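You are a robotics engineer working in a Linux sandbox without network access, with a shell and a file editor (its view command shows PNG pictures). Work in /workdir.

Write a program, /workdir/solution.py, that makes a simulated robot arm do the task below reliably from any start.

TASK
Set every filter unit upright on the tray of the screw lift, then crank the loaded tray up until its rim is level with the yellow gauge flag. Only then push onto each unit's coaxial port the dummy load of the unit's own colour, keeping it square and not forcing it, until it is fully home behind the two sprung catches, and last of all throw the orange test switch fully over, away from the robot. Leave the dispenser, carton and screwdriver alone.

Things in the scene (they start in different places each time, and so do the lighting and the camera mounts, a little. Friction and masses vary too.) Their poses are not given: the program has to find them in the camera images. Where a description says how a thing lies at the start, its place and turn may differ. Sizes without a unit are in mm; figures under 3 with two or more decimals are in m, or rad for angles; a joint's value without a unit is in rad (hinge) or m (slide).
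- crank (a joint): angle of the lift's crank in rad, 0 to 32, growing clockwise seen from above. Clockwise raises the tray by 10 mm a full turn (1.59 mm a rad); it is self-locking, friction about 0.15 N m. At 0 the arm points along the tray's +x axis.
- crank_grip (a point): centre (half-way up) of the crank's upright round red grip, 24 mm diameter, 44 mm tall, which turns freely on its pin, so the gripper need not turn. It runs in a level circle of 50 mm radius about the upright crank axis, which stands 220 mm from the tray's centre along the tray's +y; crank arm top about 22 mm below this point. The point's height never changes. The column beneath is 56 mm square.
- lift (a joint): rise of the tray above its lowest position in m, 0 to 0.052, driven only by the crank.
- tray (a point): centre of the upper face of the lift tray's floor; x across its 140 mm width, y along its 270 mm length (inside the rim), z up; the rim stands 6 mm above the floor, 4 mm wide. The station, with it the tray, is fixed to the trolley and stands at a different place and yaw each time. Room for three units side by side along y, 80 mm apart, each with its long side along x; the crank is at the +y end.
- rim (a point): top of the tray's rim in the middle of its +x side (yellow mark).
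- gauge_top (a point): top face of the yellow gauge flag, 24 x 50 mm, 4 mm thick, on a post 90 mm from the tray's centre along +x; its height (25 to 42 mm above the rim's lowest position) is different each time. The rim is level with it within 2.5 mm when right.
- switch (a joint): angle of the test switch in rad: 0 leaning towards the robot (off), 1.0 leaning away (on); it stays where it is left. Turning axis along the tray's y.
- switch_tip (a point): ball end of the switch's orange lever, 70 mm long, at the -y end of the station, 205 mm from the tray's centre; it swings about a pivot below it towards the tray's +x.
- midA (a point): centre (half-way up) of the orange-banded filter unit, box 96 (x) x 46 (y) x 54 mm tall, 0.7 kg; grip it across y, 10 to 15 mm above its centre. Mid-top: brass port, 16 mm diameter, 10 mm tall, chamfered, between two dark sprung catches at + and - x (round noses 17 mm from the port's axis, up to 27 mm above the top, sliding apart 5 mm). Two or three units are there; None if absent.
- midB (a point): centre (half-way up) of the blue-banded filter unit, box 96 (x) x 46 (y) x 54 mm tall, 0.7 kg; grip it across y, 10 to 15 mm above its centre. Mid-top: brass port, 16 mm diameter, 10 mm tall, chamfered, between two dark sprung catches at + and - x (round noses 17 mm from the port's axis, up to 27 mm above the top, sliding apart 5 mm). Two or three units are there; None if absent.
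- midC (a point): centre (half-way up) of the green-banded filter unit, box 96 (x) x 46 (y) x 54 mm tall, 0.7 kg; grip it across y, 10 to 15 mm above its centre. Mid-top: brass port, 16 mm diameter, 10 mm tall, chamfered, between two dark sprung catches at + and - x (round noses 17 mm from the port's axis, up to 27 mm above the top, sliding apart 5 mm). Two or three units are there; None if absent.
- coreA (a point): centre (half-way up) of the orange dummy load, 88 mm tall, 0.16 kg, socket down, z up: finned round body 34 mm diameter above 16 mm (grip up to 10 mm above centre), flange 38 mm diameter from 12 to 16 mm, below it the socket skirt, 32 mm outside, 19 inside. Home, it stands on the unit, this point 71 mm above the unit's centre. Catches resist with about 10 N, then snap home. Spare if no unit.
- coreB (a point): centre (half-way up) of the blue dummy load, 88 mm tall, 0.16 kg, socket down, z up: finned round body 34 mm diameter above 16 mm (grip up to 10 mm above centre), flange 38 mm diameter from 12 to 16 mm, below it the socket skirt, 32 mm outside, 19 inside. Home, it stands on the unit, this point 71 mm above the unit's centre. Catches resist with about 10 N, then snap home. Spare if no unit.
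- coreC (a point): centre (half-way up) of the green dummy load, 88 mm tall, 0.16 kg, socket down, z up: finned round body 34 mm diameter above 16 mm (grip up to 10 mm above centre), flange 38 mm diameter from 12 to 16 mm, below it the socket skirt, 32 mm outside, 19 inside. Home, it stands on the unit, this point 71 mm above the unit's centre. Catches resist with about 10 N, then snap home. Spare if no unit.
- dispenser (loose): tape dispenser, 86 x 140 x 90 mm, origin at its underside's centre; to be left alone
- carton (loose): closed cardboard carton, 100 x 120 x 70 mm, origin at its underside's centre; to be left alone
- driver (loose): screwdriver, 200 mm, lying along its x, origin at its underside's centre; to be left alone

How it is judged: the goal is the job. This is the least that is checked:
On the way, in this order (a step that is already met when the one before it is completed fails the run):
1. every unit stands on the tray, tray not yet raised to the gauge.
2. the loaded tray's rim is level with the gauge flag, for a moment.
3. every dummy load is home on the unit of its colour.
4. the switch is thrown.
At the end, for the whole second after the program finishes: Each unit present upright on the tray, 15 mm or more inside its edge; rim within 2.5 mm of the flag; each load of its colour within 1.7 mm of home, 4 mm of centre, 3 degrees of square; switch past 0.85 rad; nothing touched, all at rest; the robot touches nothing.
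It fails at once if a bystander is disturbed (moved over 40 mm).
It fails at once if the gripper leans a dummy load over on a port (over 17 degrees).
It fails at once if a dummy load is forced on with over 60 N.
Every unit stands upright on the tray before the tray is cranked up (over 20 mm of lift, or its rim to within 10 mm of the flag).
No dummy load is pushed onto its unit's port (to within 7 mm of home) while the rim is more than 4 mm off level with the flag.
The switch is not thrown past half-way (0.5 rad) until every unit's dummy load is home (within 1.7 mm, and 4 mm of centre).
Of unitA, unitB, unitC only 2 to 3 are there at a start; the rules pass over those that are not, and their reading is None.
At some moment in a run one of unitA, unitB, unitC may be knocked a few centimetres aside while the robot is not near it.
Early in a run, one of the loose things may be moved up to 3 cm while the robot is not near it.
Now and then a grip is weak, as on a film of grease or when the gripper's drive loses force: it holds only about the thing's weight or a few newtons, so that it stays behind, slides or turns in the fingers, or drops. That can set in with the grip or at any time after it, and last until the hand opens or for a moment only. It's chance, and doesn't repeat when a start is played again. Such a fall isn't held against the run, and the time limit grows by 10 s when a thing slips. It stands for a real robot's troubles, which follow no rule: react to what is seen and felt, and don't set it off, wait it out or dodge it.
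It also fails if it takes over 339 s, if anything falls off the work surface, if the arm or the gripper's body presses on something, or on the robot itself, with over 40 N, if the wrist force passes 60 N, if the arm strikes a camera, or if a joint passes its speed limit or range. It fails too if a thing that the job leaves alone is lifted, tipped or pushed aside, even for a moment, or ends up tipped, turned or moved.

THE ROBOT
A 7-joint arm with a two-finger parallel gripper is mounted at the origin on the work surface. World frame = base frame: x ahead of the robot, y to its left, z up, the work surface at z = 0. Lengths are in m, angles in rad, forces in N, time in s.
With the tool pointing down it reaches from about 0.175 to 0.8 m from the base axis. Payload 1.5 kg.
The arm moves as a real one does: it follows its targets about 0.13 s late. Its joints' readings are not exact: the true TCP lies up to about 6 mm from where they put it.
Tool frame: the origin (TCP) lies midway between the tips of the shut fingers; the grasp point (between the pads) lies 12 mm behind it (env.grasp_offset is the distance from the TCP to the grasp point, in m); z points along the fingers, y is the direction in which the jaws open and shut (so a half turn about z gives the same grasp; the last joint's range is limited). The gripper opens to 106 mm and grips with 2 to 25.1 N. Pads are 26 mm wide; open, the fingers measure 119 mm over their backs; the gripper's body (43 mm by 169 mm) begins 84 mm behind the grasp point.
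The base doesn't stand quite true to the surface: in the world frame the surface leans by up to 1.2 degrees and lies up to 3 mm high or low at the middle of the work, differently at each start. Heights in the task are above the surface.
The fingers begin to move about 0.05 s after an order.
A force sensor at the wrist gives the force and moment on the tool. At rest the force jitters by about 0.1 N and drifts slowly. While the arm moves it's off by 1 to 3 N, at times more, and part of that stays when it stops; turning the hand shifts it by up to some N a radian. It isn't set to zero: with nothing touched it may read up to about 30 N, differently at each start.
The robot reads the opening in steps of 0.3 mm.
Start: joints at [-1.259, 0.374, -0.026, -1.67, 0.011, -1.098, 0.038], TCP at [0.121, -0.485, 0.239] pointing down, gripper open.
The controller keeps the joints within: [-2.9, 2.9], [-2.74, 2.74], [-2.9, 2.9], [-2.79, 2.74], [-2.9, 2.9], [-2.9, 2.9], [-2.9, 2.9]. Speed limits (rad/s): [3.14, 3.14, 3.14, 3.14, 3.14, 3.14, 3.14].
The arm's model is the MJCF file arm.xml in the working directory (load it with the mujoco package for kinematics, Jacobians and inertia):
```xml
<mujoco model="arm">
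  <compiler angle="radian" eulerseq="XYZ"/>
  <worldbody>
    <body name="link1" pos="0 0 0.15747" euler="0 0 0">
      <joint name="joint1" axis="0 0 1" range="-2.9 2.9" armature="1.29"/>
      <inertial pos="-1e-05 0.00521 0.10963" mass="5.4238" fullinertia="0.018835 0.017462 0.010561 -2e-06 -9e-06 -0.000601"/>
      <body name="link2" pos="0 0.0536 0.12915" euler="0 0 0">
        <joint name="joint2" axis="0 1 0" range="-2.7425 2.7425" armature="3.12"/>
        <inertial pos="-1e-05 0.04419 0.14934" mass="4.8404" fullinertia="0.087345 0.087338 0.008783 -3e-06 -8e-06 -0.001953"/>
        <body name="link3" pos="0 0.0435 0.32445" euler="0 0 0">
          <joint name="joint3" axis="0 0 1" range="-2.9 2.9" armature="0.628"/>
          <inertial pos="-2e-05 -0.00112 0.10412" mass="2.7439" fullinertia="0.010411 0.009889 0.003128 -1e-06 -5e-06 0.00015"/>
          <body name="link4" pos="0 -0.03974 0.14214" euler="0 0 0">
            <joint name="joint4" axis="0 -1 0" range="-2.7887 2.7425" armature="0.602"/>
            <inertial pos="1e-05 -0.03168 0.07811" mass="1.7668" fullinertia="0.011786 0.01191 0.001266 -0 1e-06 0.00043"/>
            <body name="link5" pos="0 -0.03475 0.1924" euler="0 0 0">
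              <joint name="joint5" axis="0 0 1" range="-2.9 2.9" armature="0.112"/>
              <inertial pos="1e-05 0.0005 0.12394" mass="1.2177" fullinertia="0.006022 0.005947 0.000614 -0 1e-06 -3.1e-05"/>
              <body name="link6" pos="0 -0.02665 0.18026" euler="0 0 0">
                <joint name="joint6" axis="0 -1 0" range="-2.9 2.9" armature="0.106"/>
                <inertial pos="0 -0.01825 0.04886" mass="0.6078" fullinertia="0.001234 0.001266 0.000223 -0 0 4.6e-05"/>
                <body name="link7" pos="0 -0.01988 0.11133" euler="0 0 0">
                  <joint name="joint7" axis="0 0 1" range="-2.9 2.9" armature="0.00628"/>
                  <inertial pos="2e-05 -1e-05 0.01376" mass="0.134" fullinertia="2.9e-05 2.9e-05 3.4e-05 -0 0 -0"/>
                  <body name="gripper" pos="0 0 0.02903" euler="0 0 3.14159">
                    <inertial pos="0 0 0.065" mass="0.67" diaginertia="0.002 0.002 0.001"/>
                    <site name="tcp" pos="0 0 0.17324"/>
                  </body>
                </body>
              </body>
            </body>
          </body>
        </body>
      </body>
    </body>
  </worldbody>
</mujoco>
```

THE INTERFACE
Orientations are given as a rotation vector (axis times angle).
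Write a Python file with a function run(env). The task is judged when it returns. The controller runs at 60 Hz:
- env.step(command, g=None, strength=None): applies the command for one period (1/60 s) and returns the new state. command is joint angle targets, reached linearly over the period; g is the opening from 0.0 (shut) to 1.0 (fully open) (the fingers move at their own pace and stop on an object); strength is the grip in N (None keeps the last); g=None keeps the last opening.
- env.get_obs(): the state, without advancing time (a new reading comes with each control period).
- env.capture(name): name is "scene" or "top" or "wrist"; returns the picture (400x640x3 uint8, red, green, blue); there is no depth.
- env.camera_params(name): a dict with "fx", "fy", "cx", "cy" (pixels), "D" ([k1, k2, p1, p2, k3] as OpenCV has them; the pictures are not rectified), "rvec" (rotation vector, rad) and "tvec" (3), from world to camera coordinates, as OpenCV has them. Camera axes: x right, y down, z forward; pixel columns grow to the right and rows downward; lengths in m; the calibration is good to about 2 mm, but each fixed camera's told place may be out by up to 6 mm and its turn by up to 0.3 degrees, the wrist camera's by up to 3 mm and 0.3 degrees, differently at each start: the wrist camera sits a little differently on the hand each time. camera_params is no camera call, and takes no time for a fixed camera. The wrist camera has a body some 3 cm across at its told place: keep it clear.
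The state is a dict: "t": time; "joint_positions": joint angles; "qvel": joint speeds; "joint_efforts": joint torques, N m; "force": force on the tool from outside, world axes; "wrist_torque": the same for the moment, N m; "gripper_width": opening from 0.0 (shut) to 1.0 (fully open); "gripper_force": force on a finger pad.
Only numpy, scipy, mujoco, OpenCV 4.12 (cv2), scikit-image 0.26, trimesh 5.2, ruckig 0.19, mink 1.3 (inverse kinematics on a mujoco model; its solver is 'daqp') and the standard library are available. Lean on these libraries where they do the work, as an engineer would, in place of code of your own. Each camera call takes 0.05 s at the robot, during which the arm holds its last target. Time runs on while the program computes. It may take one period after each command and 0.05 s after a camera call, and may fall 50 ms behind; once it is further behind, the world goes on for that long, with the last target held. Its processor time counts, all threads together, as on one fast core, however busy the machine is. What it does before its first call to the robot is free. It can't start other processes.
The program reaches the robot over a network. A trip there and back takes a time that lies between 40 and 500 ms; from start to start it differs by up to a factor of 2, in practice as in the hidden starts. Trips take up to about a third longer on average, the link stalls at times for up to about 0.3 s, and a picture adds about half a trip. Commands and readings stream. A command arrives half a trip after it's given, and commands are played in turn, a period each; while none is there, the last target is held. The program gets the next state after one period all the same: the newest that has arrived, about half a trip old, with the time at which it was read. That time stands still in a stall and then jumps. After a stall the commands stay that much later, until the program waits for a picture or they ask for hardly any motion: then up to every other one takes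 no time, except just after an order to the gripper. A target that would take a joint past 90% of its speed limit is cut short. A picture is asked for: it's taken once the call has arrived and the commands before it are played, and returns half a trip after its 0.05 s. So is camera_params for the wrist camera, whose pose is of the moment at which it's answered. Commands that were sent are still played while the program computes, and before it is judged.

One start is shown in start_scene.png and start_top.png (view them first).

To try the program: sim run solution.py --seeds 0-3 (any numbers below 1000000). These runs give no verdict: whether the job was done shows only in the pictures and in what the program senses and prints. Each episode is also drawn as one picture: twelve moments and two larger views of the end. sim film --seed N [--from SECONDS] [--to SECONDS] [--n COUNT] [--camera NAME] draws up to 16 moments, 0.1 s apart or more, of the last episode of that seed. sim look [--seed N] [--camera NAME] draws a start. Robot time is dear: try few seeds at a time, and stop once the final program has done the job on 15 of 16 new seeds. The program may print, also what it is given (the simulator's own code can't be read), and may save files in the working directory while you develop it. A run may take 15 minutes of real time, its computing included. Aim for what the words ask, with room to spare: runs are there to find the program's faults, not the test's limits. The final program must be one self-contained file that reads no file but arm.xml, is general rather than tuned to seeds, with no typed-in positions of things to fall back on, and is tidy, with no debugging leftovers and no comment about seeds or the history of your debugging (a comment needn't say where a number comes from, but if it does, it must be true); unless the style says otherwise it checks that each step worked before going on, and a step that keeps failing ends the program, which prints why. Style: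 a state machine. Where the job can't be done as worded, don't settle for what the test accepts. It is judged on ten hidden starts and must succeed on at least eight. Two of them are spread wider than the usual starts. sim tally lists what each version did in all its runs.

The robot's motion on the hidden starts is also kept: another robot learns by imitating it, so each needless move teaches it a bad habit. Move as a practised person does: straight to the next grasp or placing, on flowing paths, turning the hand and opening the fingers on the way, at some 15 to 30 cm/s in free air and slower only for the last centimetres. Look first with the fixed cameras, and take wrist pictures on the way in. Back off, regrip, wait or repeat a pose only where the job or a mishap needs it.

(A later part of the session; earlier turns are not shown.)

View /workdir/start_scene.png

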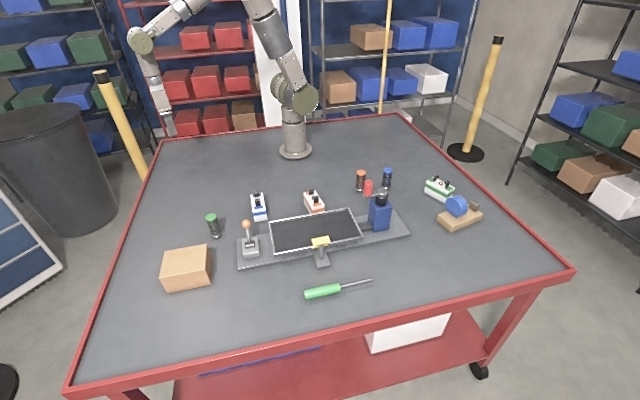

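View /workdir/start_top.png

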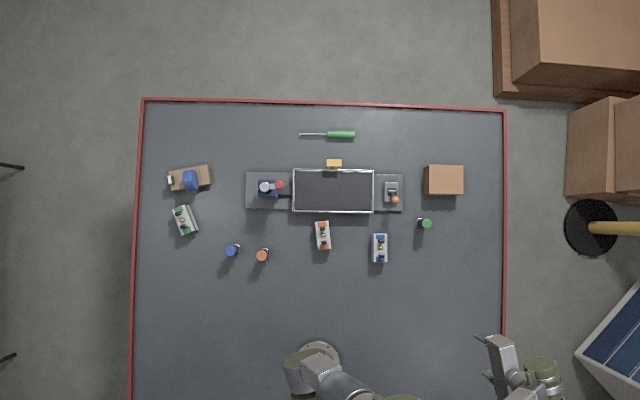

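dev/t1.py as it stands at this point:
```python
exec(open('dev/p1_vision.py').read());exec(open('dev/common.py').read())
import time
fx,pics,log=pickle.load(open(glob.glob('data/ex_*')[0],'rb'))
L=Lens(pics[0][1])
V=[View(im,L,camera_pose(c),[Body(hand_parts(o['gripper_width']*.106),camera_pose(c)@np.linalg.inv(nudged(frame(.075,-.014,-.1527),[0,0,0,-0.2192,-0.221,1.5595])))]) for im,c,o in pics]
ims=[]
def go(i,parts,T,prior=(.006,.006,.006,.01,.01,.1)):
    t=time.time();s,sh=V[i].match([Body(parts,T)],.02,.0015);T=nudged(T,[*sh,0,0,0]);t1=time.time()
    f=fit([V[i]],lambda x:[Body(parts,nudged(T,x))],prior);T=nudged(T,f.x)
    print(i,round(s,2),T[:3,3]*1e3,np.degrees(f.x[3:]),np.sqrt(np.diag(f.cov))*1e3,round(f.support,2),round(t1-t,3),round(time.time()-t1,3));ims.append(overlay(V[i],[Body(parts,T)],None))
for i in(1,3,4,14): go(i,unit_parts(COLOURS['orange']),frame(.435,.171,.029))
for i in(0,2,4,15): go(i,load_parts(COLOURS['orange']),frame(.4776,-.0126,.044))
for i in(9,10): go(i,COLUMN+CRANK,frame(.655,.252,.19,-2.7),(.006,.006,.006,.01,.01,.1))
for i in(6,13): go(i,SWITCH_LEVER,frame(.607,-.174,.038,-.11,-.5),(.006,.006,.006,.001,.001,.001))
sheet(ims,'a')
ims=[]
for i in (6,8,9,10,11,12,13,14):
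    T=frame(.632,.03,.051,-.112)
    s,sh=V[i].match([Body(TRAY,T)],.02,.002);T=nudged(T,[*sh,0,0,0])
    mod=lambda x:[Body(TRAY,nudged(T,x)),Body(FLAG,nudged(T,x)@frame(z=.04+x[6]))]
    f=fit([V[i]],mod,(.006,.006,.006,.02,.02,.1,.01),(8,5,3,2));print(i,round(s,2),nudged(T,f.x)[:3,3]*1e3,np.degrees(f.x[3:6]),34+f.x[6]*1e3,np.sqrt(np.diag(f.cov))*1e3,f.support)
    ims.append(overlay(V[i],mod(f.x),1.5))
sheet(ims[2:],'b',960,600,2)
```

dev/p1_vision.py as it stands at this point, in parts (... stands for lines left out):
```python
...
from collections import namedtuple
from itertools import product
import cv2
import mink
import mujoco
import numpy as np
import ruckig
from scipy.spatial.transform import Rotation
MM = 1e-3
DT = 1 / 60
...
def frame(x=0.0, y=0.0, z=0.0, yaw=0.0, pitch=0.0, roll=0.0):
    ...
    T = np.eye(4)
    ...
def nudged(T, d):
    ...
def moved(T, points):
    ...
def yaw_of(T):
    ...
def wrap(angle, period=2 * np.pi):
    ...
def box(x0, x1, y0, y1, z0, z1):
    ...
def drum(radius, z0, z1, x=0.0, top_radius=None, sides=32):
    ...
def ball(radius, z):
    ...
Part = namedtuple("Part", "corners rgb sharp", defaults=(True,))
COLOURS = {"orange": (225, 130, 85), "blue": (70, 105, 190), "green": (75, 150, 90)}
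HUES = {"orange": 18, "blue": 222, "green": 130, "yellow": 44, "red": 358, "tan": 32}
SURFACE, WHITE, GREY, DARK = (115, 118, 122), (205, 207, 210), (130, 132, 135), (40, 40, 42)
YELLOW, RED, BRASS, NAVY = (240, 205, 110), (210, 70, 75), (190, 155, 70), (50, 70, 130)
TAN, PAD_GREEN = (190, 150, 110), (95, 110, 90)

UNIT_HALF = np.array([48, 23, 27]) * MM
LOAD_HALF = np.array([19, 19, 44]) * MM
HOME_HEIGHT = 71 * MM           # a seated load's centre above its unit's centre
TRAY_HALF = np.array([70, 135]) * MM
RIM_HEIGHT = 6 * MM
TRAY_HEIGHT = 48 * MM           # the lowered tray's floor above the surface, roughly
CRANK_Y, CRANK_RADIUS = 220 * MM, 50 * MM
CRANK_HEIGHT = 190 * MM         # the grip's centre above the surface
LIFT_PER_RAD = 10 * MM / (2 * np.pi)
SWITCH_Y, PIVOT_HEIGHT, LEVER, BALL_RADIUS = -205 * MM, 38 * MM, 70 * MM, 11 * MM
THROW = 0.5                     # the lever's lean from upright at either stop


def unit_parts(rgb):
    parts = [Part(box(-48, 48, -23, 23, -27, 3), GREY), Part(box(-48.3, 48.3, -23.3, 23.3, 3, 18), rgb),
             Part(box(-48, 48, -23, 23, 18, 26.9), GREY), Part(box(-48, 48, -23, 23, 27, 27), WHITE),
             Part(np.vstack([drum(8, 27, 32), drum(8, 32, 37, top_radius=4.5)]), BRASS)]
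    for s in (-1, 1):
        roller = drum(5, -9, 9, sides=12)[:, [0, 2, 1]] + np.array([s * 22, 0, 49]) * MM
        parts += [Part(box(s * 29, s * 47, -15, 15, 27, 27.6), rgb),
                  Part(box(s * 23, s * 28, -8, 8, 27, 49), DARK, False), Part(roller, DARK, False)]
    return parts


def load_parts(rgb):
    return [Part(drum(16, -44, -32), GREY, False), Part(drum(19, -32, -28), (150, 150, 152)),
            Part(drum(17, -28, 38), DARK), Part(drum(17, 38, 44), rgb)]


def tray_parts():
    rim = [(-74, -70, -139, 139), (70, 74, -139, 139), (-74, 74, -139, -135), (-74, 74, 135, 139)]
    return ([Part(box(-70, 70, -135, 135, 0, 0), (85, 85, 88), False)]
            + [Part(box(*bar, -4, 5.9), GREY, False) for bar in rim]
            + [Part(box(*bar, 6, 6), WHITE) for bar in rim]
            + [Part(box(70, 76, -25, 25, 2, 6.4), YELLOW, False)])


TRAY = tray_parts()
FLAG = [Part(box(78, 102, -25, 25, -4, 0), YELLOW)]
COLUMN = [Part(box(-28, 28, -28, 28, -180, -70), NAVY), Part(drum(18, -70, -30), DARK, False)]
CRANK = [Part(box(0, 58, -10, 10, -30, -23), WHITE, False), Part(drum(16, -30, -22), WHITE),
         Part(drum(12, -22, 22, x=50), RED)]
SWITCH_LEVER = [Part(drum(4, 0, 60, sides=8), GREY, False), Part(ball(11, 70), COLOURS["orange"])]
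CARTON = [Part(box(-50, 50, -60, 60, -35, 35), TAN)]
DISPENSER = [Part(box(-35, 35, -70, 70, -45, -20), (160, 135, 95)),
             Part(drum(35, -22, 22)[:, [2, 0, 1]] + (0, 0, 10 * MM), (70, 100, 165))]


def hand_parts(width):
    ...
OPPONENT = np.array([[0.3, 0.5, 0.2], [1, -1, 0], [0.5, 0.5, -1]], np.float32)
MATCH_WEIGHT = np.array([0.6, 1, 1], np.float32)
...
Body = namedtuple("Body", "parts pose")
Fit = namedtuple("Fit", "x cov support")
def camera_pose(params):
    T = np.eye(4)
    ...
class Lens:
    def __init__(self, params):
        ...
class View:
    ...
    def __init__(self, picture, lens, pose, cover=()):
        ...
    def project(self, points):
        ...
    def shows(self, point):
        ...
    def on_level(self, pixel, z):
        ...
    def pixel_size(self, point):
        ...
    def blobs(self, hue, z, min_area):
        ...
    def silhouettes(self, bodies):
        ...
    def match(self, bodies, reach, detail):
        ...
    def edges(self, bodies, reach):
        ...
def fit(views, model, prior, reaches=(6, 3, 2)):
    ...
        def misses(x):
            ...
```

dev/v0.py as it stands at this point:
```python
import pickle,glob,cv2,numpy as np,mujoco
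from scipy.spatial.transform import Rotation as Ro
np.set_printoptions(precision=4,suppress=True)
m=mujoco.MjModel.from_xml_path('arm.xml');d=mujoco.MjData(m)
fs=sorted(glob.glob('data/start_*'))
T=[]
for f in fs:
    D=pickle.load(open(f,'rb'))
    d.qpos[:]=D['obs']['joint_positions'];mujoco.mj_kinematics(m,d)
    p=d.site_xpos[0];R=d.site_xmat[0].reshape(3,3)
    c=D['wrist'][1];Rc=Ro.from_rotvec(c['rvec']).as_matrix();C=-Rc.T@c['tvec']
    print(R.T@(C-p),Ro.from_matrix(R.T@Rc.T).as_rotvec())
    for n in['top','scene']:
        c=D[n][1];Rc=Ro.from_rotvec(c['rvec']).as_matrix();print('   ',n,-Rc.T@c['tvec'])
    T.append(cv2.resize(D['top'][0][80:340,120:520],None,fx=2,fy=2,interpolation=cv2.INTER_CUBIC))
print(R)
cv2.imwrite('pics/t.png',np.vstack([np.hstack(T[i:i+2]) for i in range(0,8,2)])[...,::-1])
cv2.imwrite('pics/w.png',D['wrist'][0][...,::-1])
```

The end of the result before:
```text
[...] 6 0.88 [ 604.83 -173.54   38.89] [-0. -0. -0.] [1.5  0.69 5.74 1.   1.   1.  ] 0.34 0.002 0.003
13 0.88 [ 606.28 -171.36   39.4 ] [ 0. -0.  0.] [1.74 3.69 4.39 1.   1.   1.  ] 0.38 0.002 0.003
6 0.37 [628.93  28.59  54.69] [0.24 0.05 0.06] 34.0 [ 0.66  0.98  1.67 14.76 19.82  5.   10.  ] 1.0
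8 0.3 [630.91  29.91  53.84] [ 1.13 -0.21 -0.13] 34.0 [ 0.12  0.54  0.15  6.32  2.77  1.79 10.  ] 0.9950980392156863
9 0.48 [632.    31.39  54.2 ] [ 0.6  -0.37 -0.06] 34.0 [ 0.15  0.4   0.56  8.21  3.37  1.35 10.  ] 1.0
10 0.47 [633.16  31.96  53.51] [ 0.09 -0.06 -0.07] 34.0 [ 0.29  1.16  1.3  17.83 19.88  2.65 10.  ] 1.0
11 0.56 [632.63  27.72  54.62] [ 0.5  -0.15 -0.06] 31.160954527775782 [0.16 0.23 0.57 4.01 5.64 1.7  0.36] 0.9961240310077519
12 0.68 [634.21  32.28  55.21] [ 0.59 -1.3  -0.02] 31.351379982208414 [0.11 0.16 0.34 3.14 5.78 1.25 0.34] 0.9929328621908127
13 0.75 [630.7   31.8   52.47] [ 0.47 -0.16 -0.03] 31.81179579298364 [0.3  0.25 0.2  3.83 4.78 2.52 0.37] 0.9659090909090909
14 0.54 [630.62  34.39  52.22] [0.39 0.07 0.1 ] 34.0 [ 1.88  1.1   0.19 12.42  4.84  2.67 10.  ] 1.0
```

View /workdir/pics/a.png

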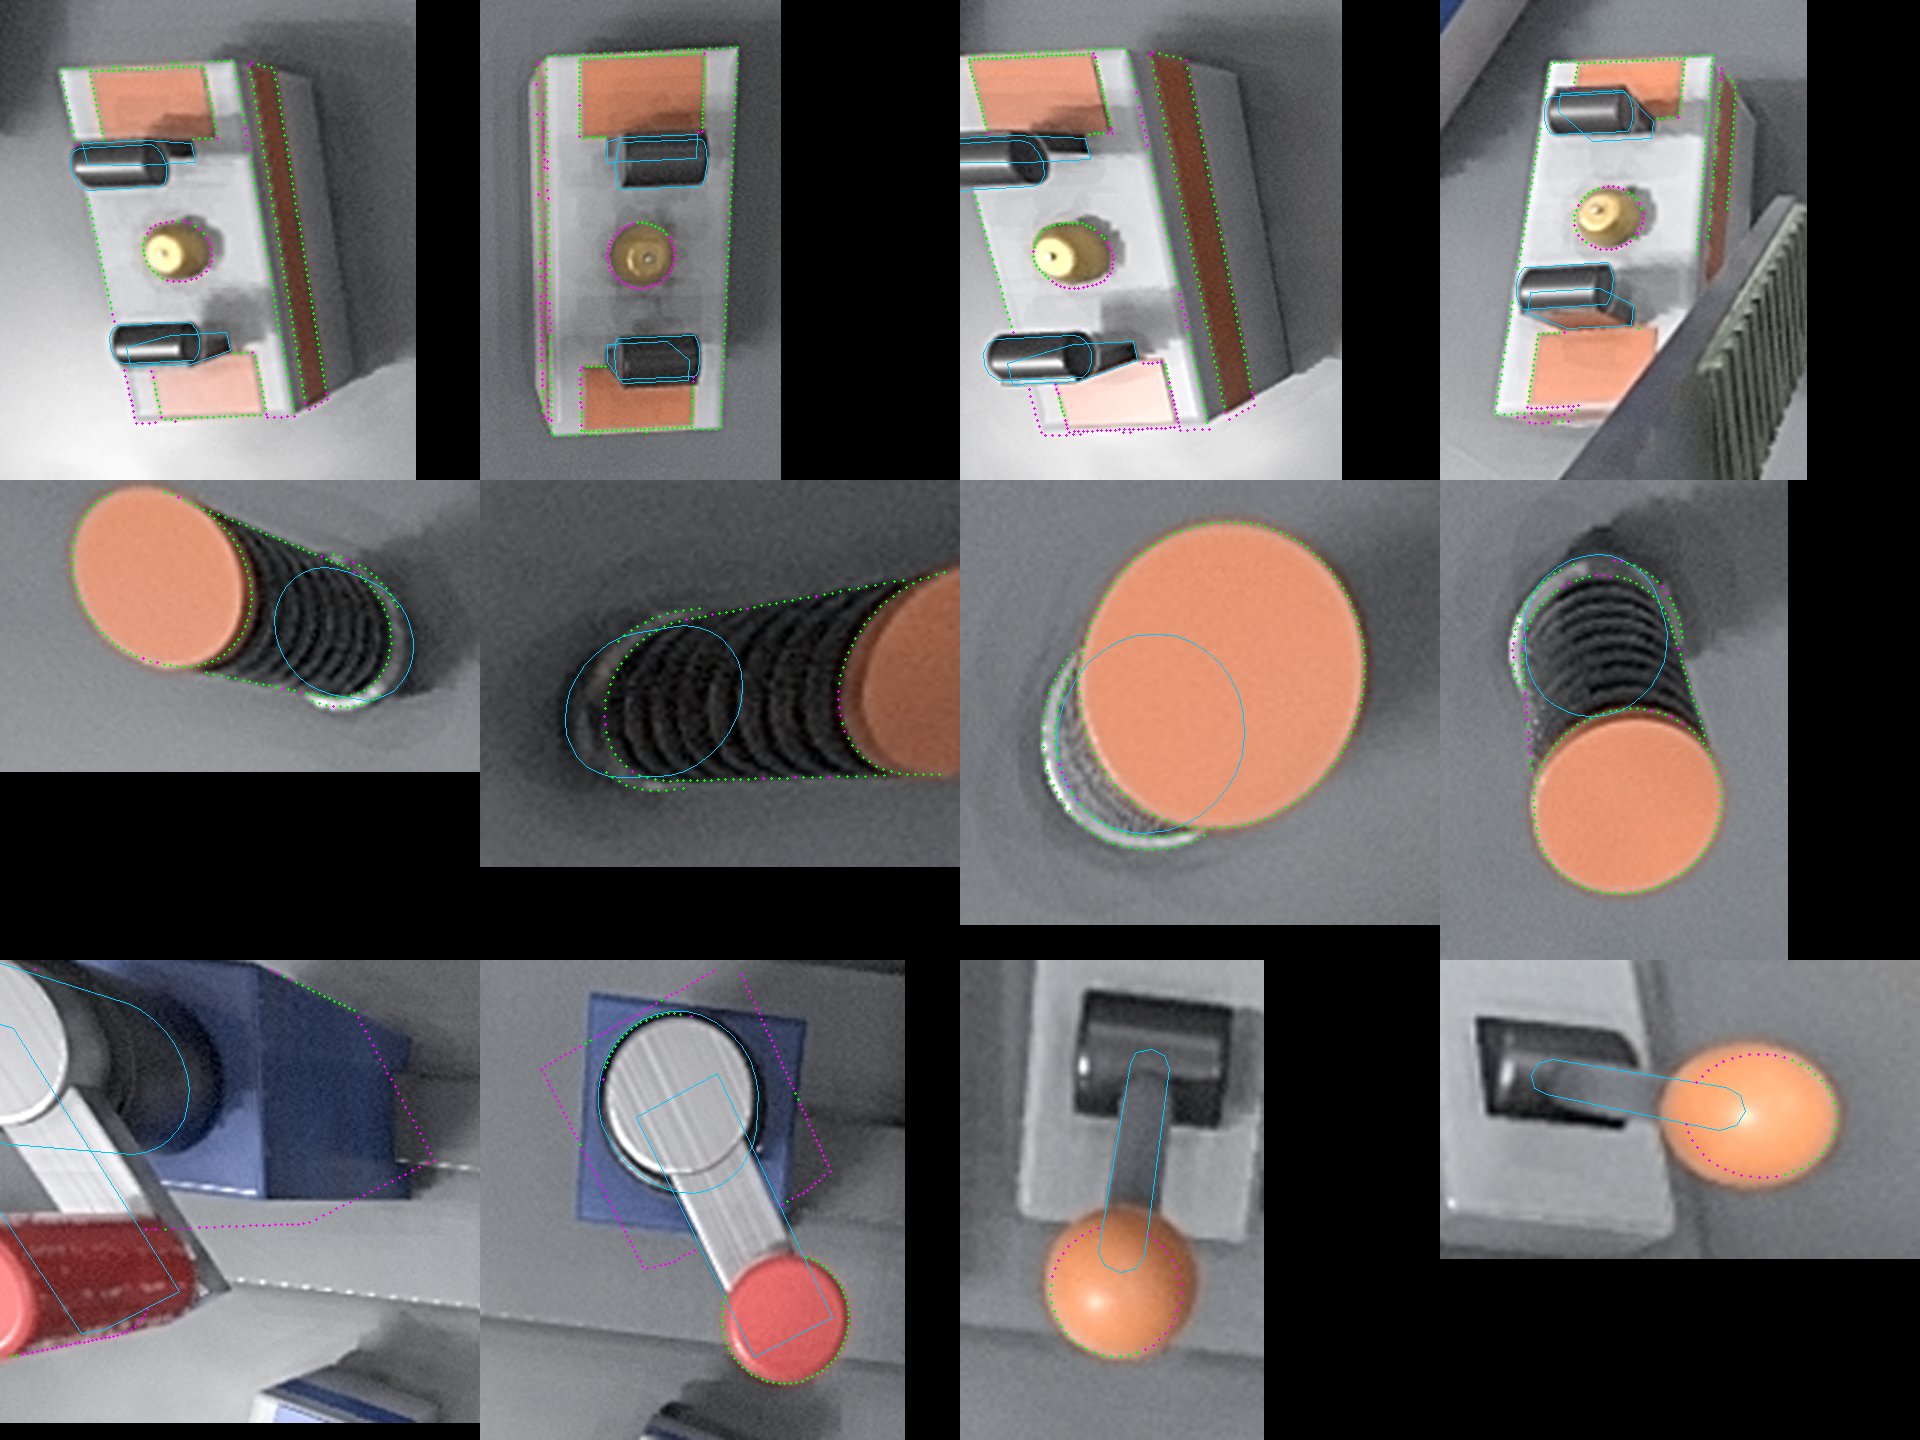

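```bash
cd /workdir; cat > dev/ba.py <<'E'
exec(open('dev/p1_vision.py').read());exec(open('dev/common.py').read())
from scipy.optimize import least_squares
fx,pics,log=pickle.load(open(glob.glob('data/ex_*')[0],'rb'))
m=mujoco.MjModel.from_xml_path('arm.xml');d=mujoco.MjData(m)
def fk(q):
    d.qpos[:]=q;mujoco.mj_kinematics(m,d);T=np.eye(4);T[:3,:3]=d.site_xmat[0].reshape(3,3);T[:3,3]=d.site_xpos[0];return T
L=Lens(pics[0][1]);M=np.linalg.inv(fk(pics[0][2]['joint_positions']))@camera_pose(pics[0][1])
V=[View(im,L,camera_pose(c),[Body(hand_parts(o['gripper_width']*.106),fk(o['joint_positions']))]) for im,c,o in pics]
P=dict(f=(0,20),cx=(0,3),cy=(0,3),mx=(0,2),my=(0,2),mz=(0,2),ma=(0,3),mb=(0,3),mc=(0,3),**{'q%d'%i:(0,4) for i in range(7)},
 z0=(2,5),ta=(8,20),tb=(-3,20),ux=(435,9),uy=(171,9),uyaw=(43,50),uz=(0,.1),lx=(477.6,9),ly=(-12,9),sx=(632,9),sy=(30,9),syaw=(-112,20),sz=(52,9),gap=(31.5,5),
 b0=(3,2),b1=(18,2),port=(7.5,1),porth=(5,2),portt=(4.5,1),p0=(29,1),p1=(47,1),pw=(15,1),uw=(23,1),ul=(48,1),cap=(17,1),caph=(6,2),fin=(17,1),fl=(19,1),
 colz=(110,15),colw=(28,1),hub=(16,2),hubz=(168,8),gz=(190,8),gr=(12,1),ca=(-2570,200),ball=(13,2),pz=(38,5),px=(0,2),rim=(0,1),flg=(0,1),flx=(90,1),cry=(220,1))
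names=list(P);x0=np.array([P[n][0] for n in names],float);sg=np.array([P[n][1] for n in names],float)
class N: pass
def scene(x):
    p=N();p.__dict__=dict(zip(names,x))
    G=frame(.55,0,p.z0*MM,0,p.tb*MM,p.ta*MM)@frame(-.55);o=COLOURS['orange']
    U=G@frame(p.ux*MM,p.uy*MM,.027,p.uyaw*MM);up=unit_parts(o)
    up[1]=Part(box(-48.3,48.3,-23.3,23.3,p.b0,p.b1),o);up[2]=Part(box(-48,48,-23,23,p.b1,26.9),GREY);up[3]=Part(box(-p.ul,p.ul,-p.uw,p.uw,27,27),WHITE)
    up[4]=Part(np.vstack([drum(p.port,27,27+p.porth),drum(p.port,27+p.porth,37,top_radius=p.portt)]),BRASS)
    for k,s in((5,-1),(8,1)): up[k]=Part(box(s*p.p0,s*p.p1,-p.pw,p.pw,27,27.6),o)
    up=[up[i] for i in(0,1,2,3,5,8,4,6,9,7,10)]
    B=[Body([a],U) for a in up]
    Lo=G@frame(p.lx*MM,p.ly*MM,.044)
    B+=[Body([a],Lo) for a in [Part(drum(16,-44,-32),GREY,False),Part(drum(p.fl,-32,-28),(150,150,152)),Part(drum(p.fin,-28,44-p.caph),DARK),Part(drum(p.cap,44-p.caph,44),o)]]
    S=G@frame(p.sx*MM,p.sy*MM,0,p.syaw*MM);tp=list(TRAY);e=p.rim
    for k,bar in enumerate([(-74-e,-70+e,-139,139),(70-e,74+e,-139,139),(-74,74,-139-e,-135+e),(-74,74,135-e,139+e)]): tp[5+k]=Part(box(*bar,6,6),WHITE)
    B+=[Body([a],S@frame(z=p.sz*MM)) for a in tp];e=p.flg
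    B+=[Body([Part(box(p.flx-12-e,p.flx+12+e,-25-e,25+e,-4,0),YELLOW)],S@frame(z=(p.sz+6+p.gap)*MM))]
    B+=[Body([Part(ball(p.ball,70),o)],S@frame(p.px*MM,-.205,p.pz*MM,0,-.5))]
    C=S@frame(0,p.cry*MM);B+=[Body([Part(box(-p.colw,p.colw,-p.colw,p.colw,60,p.colz),NAVY)],C),Body([Part(drum(19,p.colz,160),DARK,True)],C)]
    C=C@frame(yaw=p.ca*MM)
    B+=[Body([a],C) for a in[Part(box(0,58,-9,9,160,167),WHITE,False),Part(drum(p.hub,p.hubz-6,p.hubz),WHITE),Part(drum(p.gr,p.gz-22,p.gz+22,x=50),RED)]]
    for v,(im,c,ob) in zip(V,pics):
        v.pose=fk(ob['joint_positions']+MM*np.array([getattr(p,'q%d'%i) for i in range(7)]))@nudged(M,MM*np.array([p.mx,p.my,p.mz,p.ma,p.mb,p.mc]))
        K=L.K.copy();K[0,0]*=1+p.f*MM;K[1,1]*=1+p.f*MM;K[0,2]+=p.cx;K[1,2]+=p.cy;v.eye=v.pose[:3,3];v.matrix=K@np.linalg.inv(v.pose)[:3]
    return B
x=x0.copy()
for reach in(8,6,4,3,2,2):
    B=scene(x);S=[]
    for v in V:
        b,pt,n,uv,f=v.edges(B,reach)
        for k in set(b[f]): S.append((v,k,uv[f&(b==k)]))
    def res(x):
        B=scene(x);r=[]
        for v,k,uv in S:
            u=v.project(moved(B[k].pose,B[k].parts[0].corners));u=u[cv2.convexHull(u.astype(np.float32),returnPoints=False)[:,0]]
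            s=np.roll(u,-1,0)-u;n=s[:,::-1]*(1,-1)/(np.linalg.norm(s,axis=1)[:,None]+1e-9)
            r.append((uv@n.T-(u*n).sum(1)).max(1))
        r=np.concatenate(r);c=reach/4;res.r=r
        return np.r_[np.sign(r)*c*np.sqrt(np.log1p((r/c)**2)),(x-x0)/sg]
    o=least_squares(res,x,diff_step=None,x_scale=sg,max_nfev=5,jac=lambda x:(lambda r0:np.array([(res(x+.01*e)-r0)/.01 for e in np.eye(len(x))]).T)(res(x)));x=o.x;res(x)
    print(reach,len(res.r),np.median(np.abs(res.r)))
sd=np.sqrt(np.diag(np.linalg.inv(o.jac.T@o.jac)))
print(', '.join('%s=%.2f±%.2f'%a for a in zip(names,x,sd)))
B=scene(x);sheet([overlay(V[i],B,1.5) for i in(3,6,9,10,13,14)],'b',960,600,2)
E
time python dev/ba.py
```

View /workdir/pics/b.png

```text
8 7510 0.28052209376637904
6 7604 0.24792209111161512
4 7524 0.24129609618896097
3 7523 0.2294604146533743
2 7459 0.22741465255865023
2 7468 0.22372660785481457
f=0.98±0.75, cx=0.05±0.20, cy=0.41±0.20, mx=1.97±0.13, my=-0.98±0.21, mz=0.54±0.26, ma=-5.54±0.39, mb=-0.02±0.45, mc=3.29±2.38, q0=26.99±2.17, q1=-0.70±0.48, q2=4.45±0.76, q3=-5.36±0.26, q4=3.51±0.13, q5=-0.66±0.15, q6=1.49±2.39, z0=1.63±0.31, ta=10.17±0.47, tb=2.26±0.79, ux=428.53±0.42, uy=184.00±0.90, uyaw=67.67±2.24, uz=-0.00±0.10, lx=475.97±0.16, ly=3.92±1.00, sx=628.95±0.20, sy=51.42±1.32, syaw=-89.54±2.14, sz=48.90±0.17, gap=31.92±0.49, b0=1.72±0.11, b1=17.35±0.10, port=7.10±0.07, porth=5.11±0.52, portt=5.24±0.15, p0=29.11±0.10, p1=47.06±0.06, pw=14.92±0.05, uw=23.21±0.04, ul=48.16±0.06, cap=17.09±0.03, caph=4.82±0.19, fin=16.56±0.04, fl=18.63±0.06, colz=112.59±0.30, colw=27.74±0.07, hub=15.56±0.10, hubz=164.45±0.25, gz=182.64±0.24, gr=11.87±0.08, ca=-2575.26±2.39, ball=12.75±0.04, pz=34.38±0.17, px=0.11±0.11, rim=0.22±0.06, flg=0.11±0.07, flx=90.02±0.30, cry=219.75±0.11

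real	0m10.204s
user	0m15.842s
sys	0m0.264s
```

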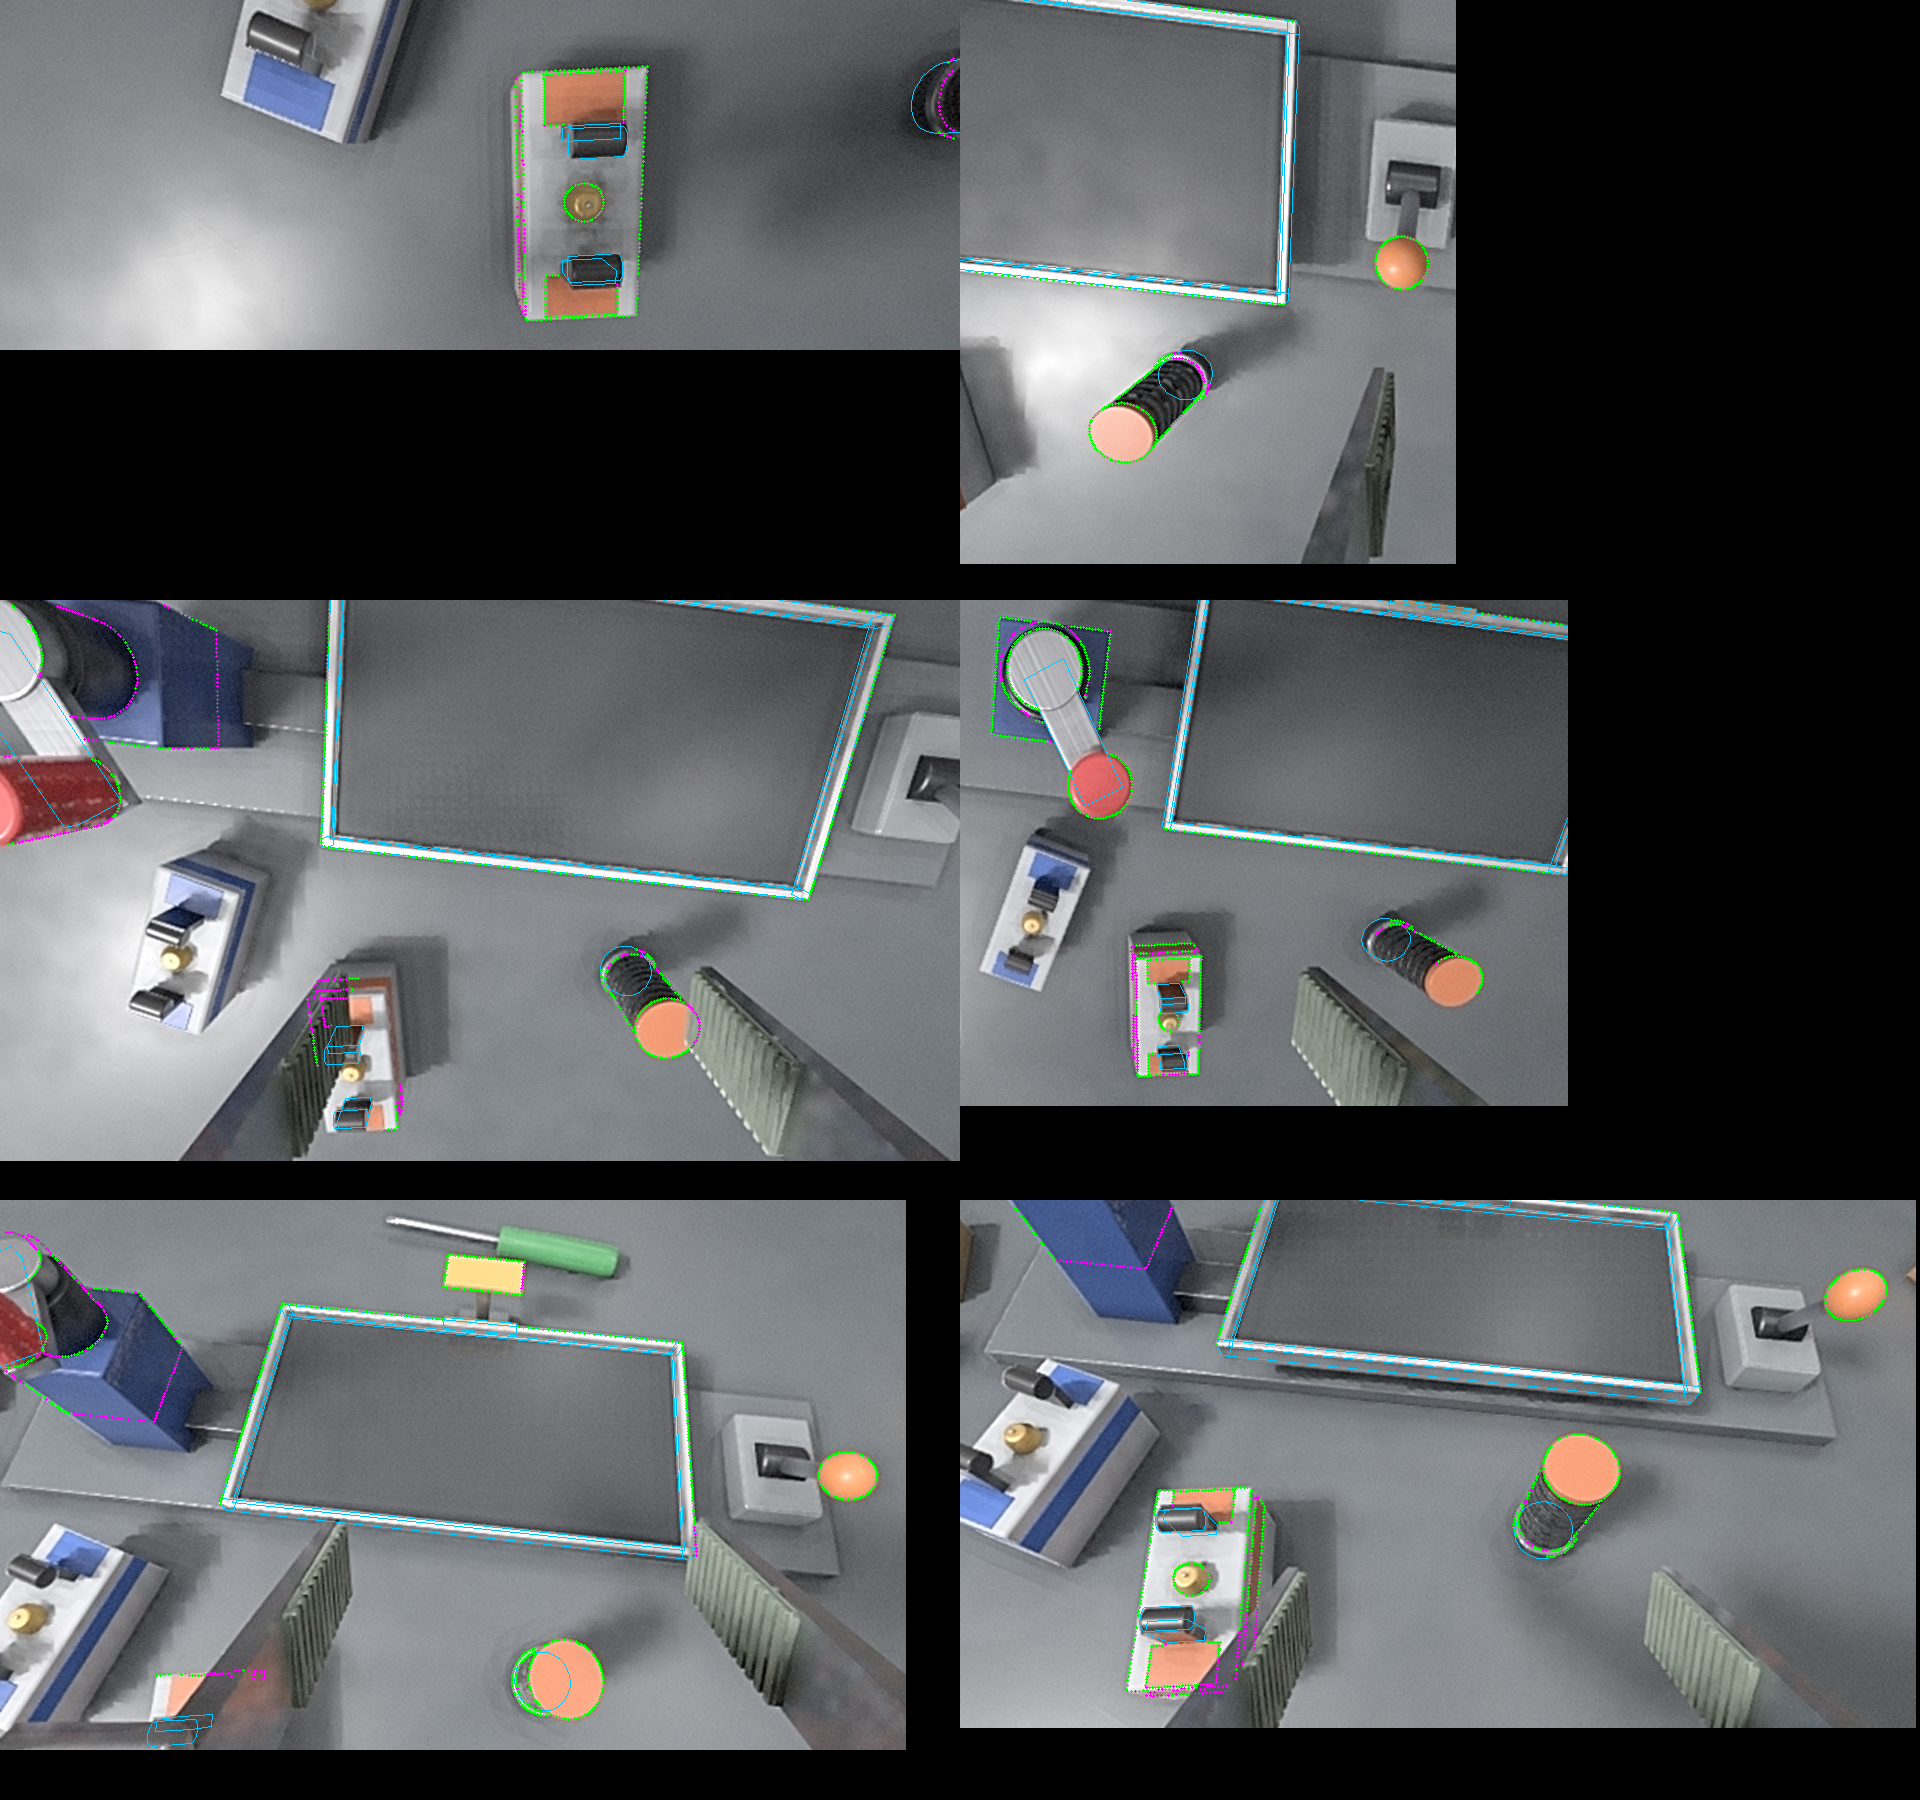

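```bash
cd /workdir; python - <<'E'
import re
s=open('dev/p1_vision.py').read()
for a,b in [('-27, 3), GREY','-27, 2), GREY'),('23.3, 3, 18)','23.3, 2, 17.4)'),('23, 18, 26.9','23, 17.4, 26.9'),('box(-48, 48, -23, 23, 27, 27)','box(-48.15, 48.15, -23.2, 23.2, 27, 27)'),
('drum(8, 27, 32), drum(8, 32, 37, top_radius=4.5)','drum(7.1, 27, 32), drum(7.1, 32, 37, top_radius=5.2)'),('drum(19, -32','drum(18.7, -32'),('drum(17, -28, 38), DARK), Part(drum(17, 38, 44)','drum(16.6, -28, 39), DARK), Part(drum(17.1, 39, 44)'),
('[(-74, -70, -139, 139), (70, 74, -139, 139), (-74, 74, -139, -135), (-74, 74, 135, 139)]','[(-74.2, -69.8, -139, 139), (69.8, 74.2, -139, 139), (-74, 74, -139.2, -134.8), (-74, 74, 134.8, 139.2)]'),
('box(78, 102, -25, 25,','box(77.9, 102.1, -25.1, 25.1,'),('48 * MM           # the low','45 * MM           # the low'),('190 * MM','183 * MM'),('38 * MM, 70 * MM, 11 * MM','35 * MM, 70 * MM, 13 * MM'),
('-180, -70), NAVY), Part(drum(18, -70, -30)','-173, -70.5), NAVY), Part(drum(19, -70.5, -30)'),('drum(16, -30, -22), WHITE','drum(15.6, -24, -18.5), WHITE'),('drum(12, -22, 22, x=50)','drum(11.9, -22, 22, x=50)'),('ball(11, 70)','ball(12.8, 70)')]:
    assert a in s,a; s=s.replace(a,b)
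open('dev/p1_vision.py','w').write(s)
E
cat > dev/t2.py <<'E'
exec(open('dev/p1_vision.py').read());exec(open('dev/common.py').read())
ims=[]
for f in sorted(glob.glob('data/start_*'))[:6]:
    D=pickle.load(open(f,'rb'));im,c=D['wrist'];v=View(im,Lens(c),np.eye(4))
    g=v.image[...,2]*.5-v.image[...,1]*.75;g=np.uint8(np.clip(128+8*cv2.GaussianBlur(g,(0,0),.8),0,255));g=np.dstack([g]*3)
    for a in(v.rgb,g): ims.append(cv2.resize(np.hstack([a[230:390,170:250],a[230:390,445:545]]),None,fx=2.6,fy=2.6))
sheet(ims,'a',470,420,4)
E
python dev/t2.py
```

View /workdir/pics/a.png

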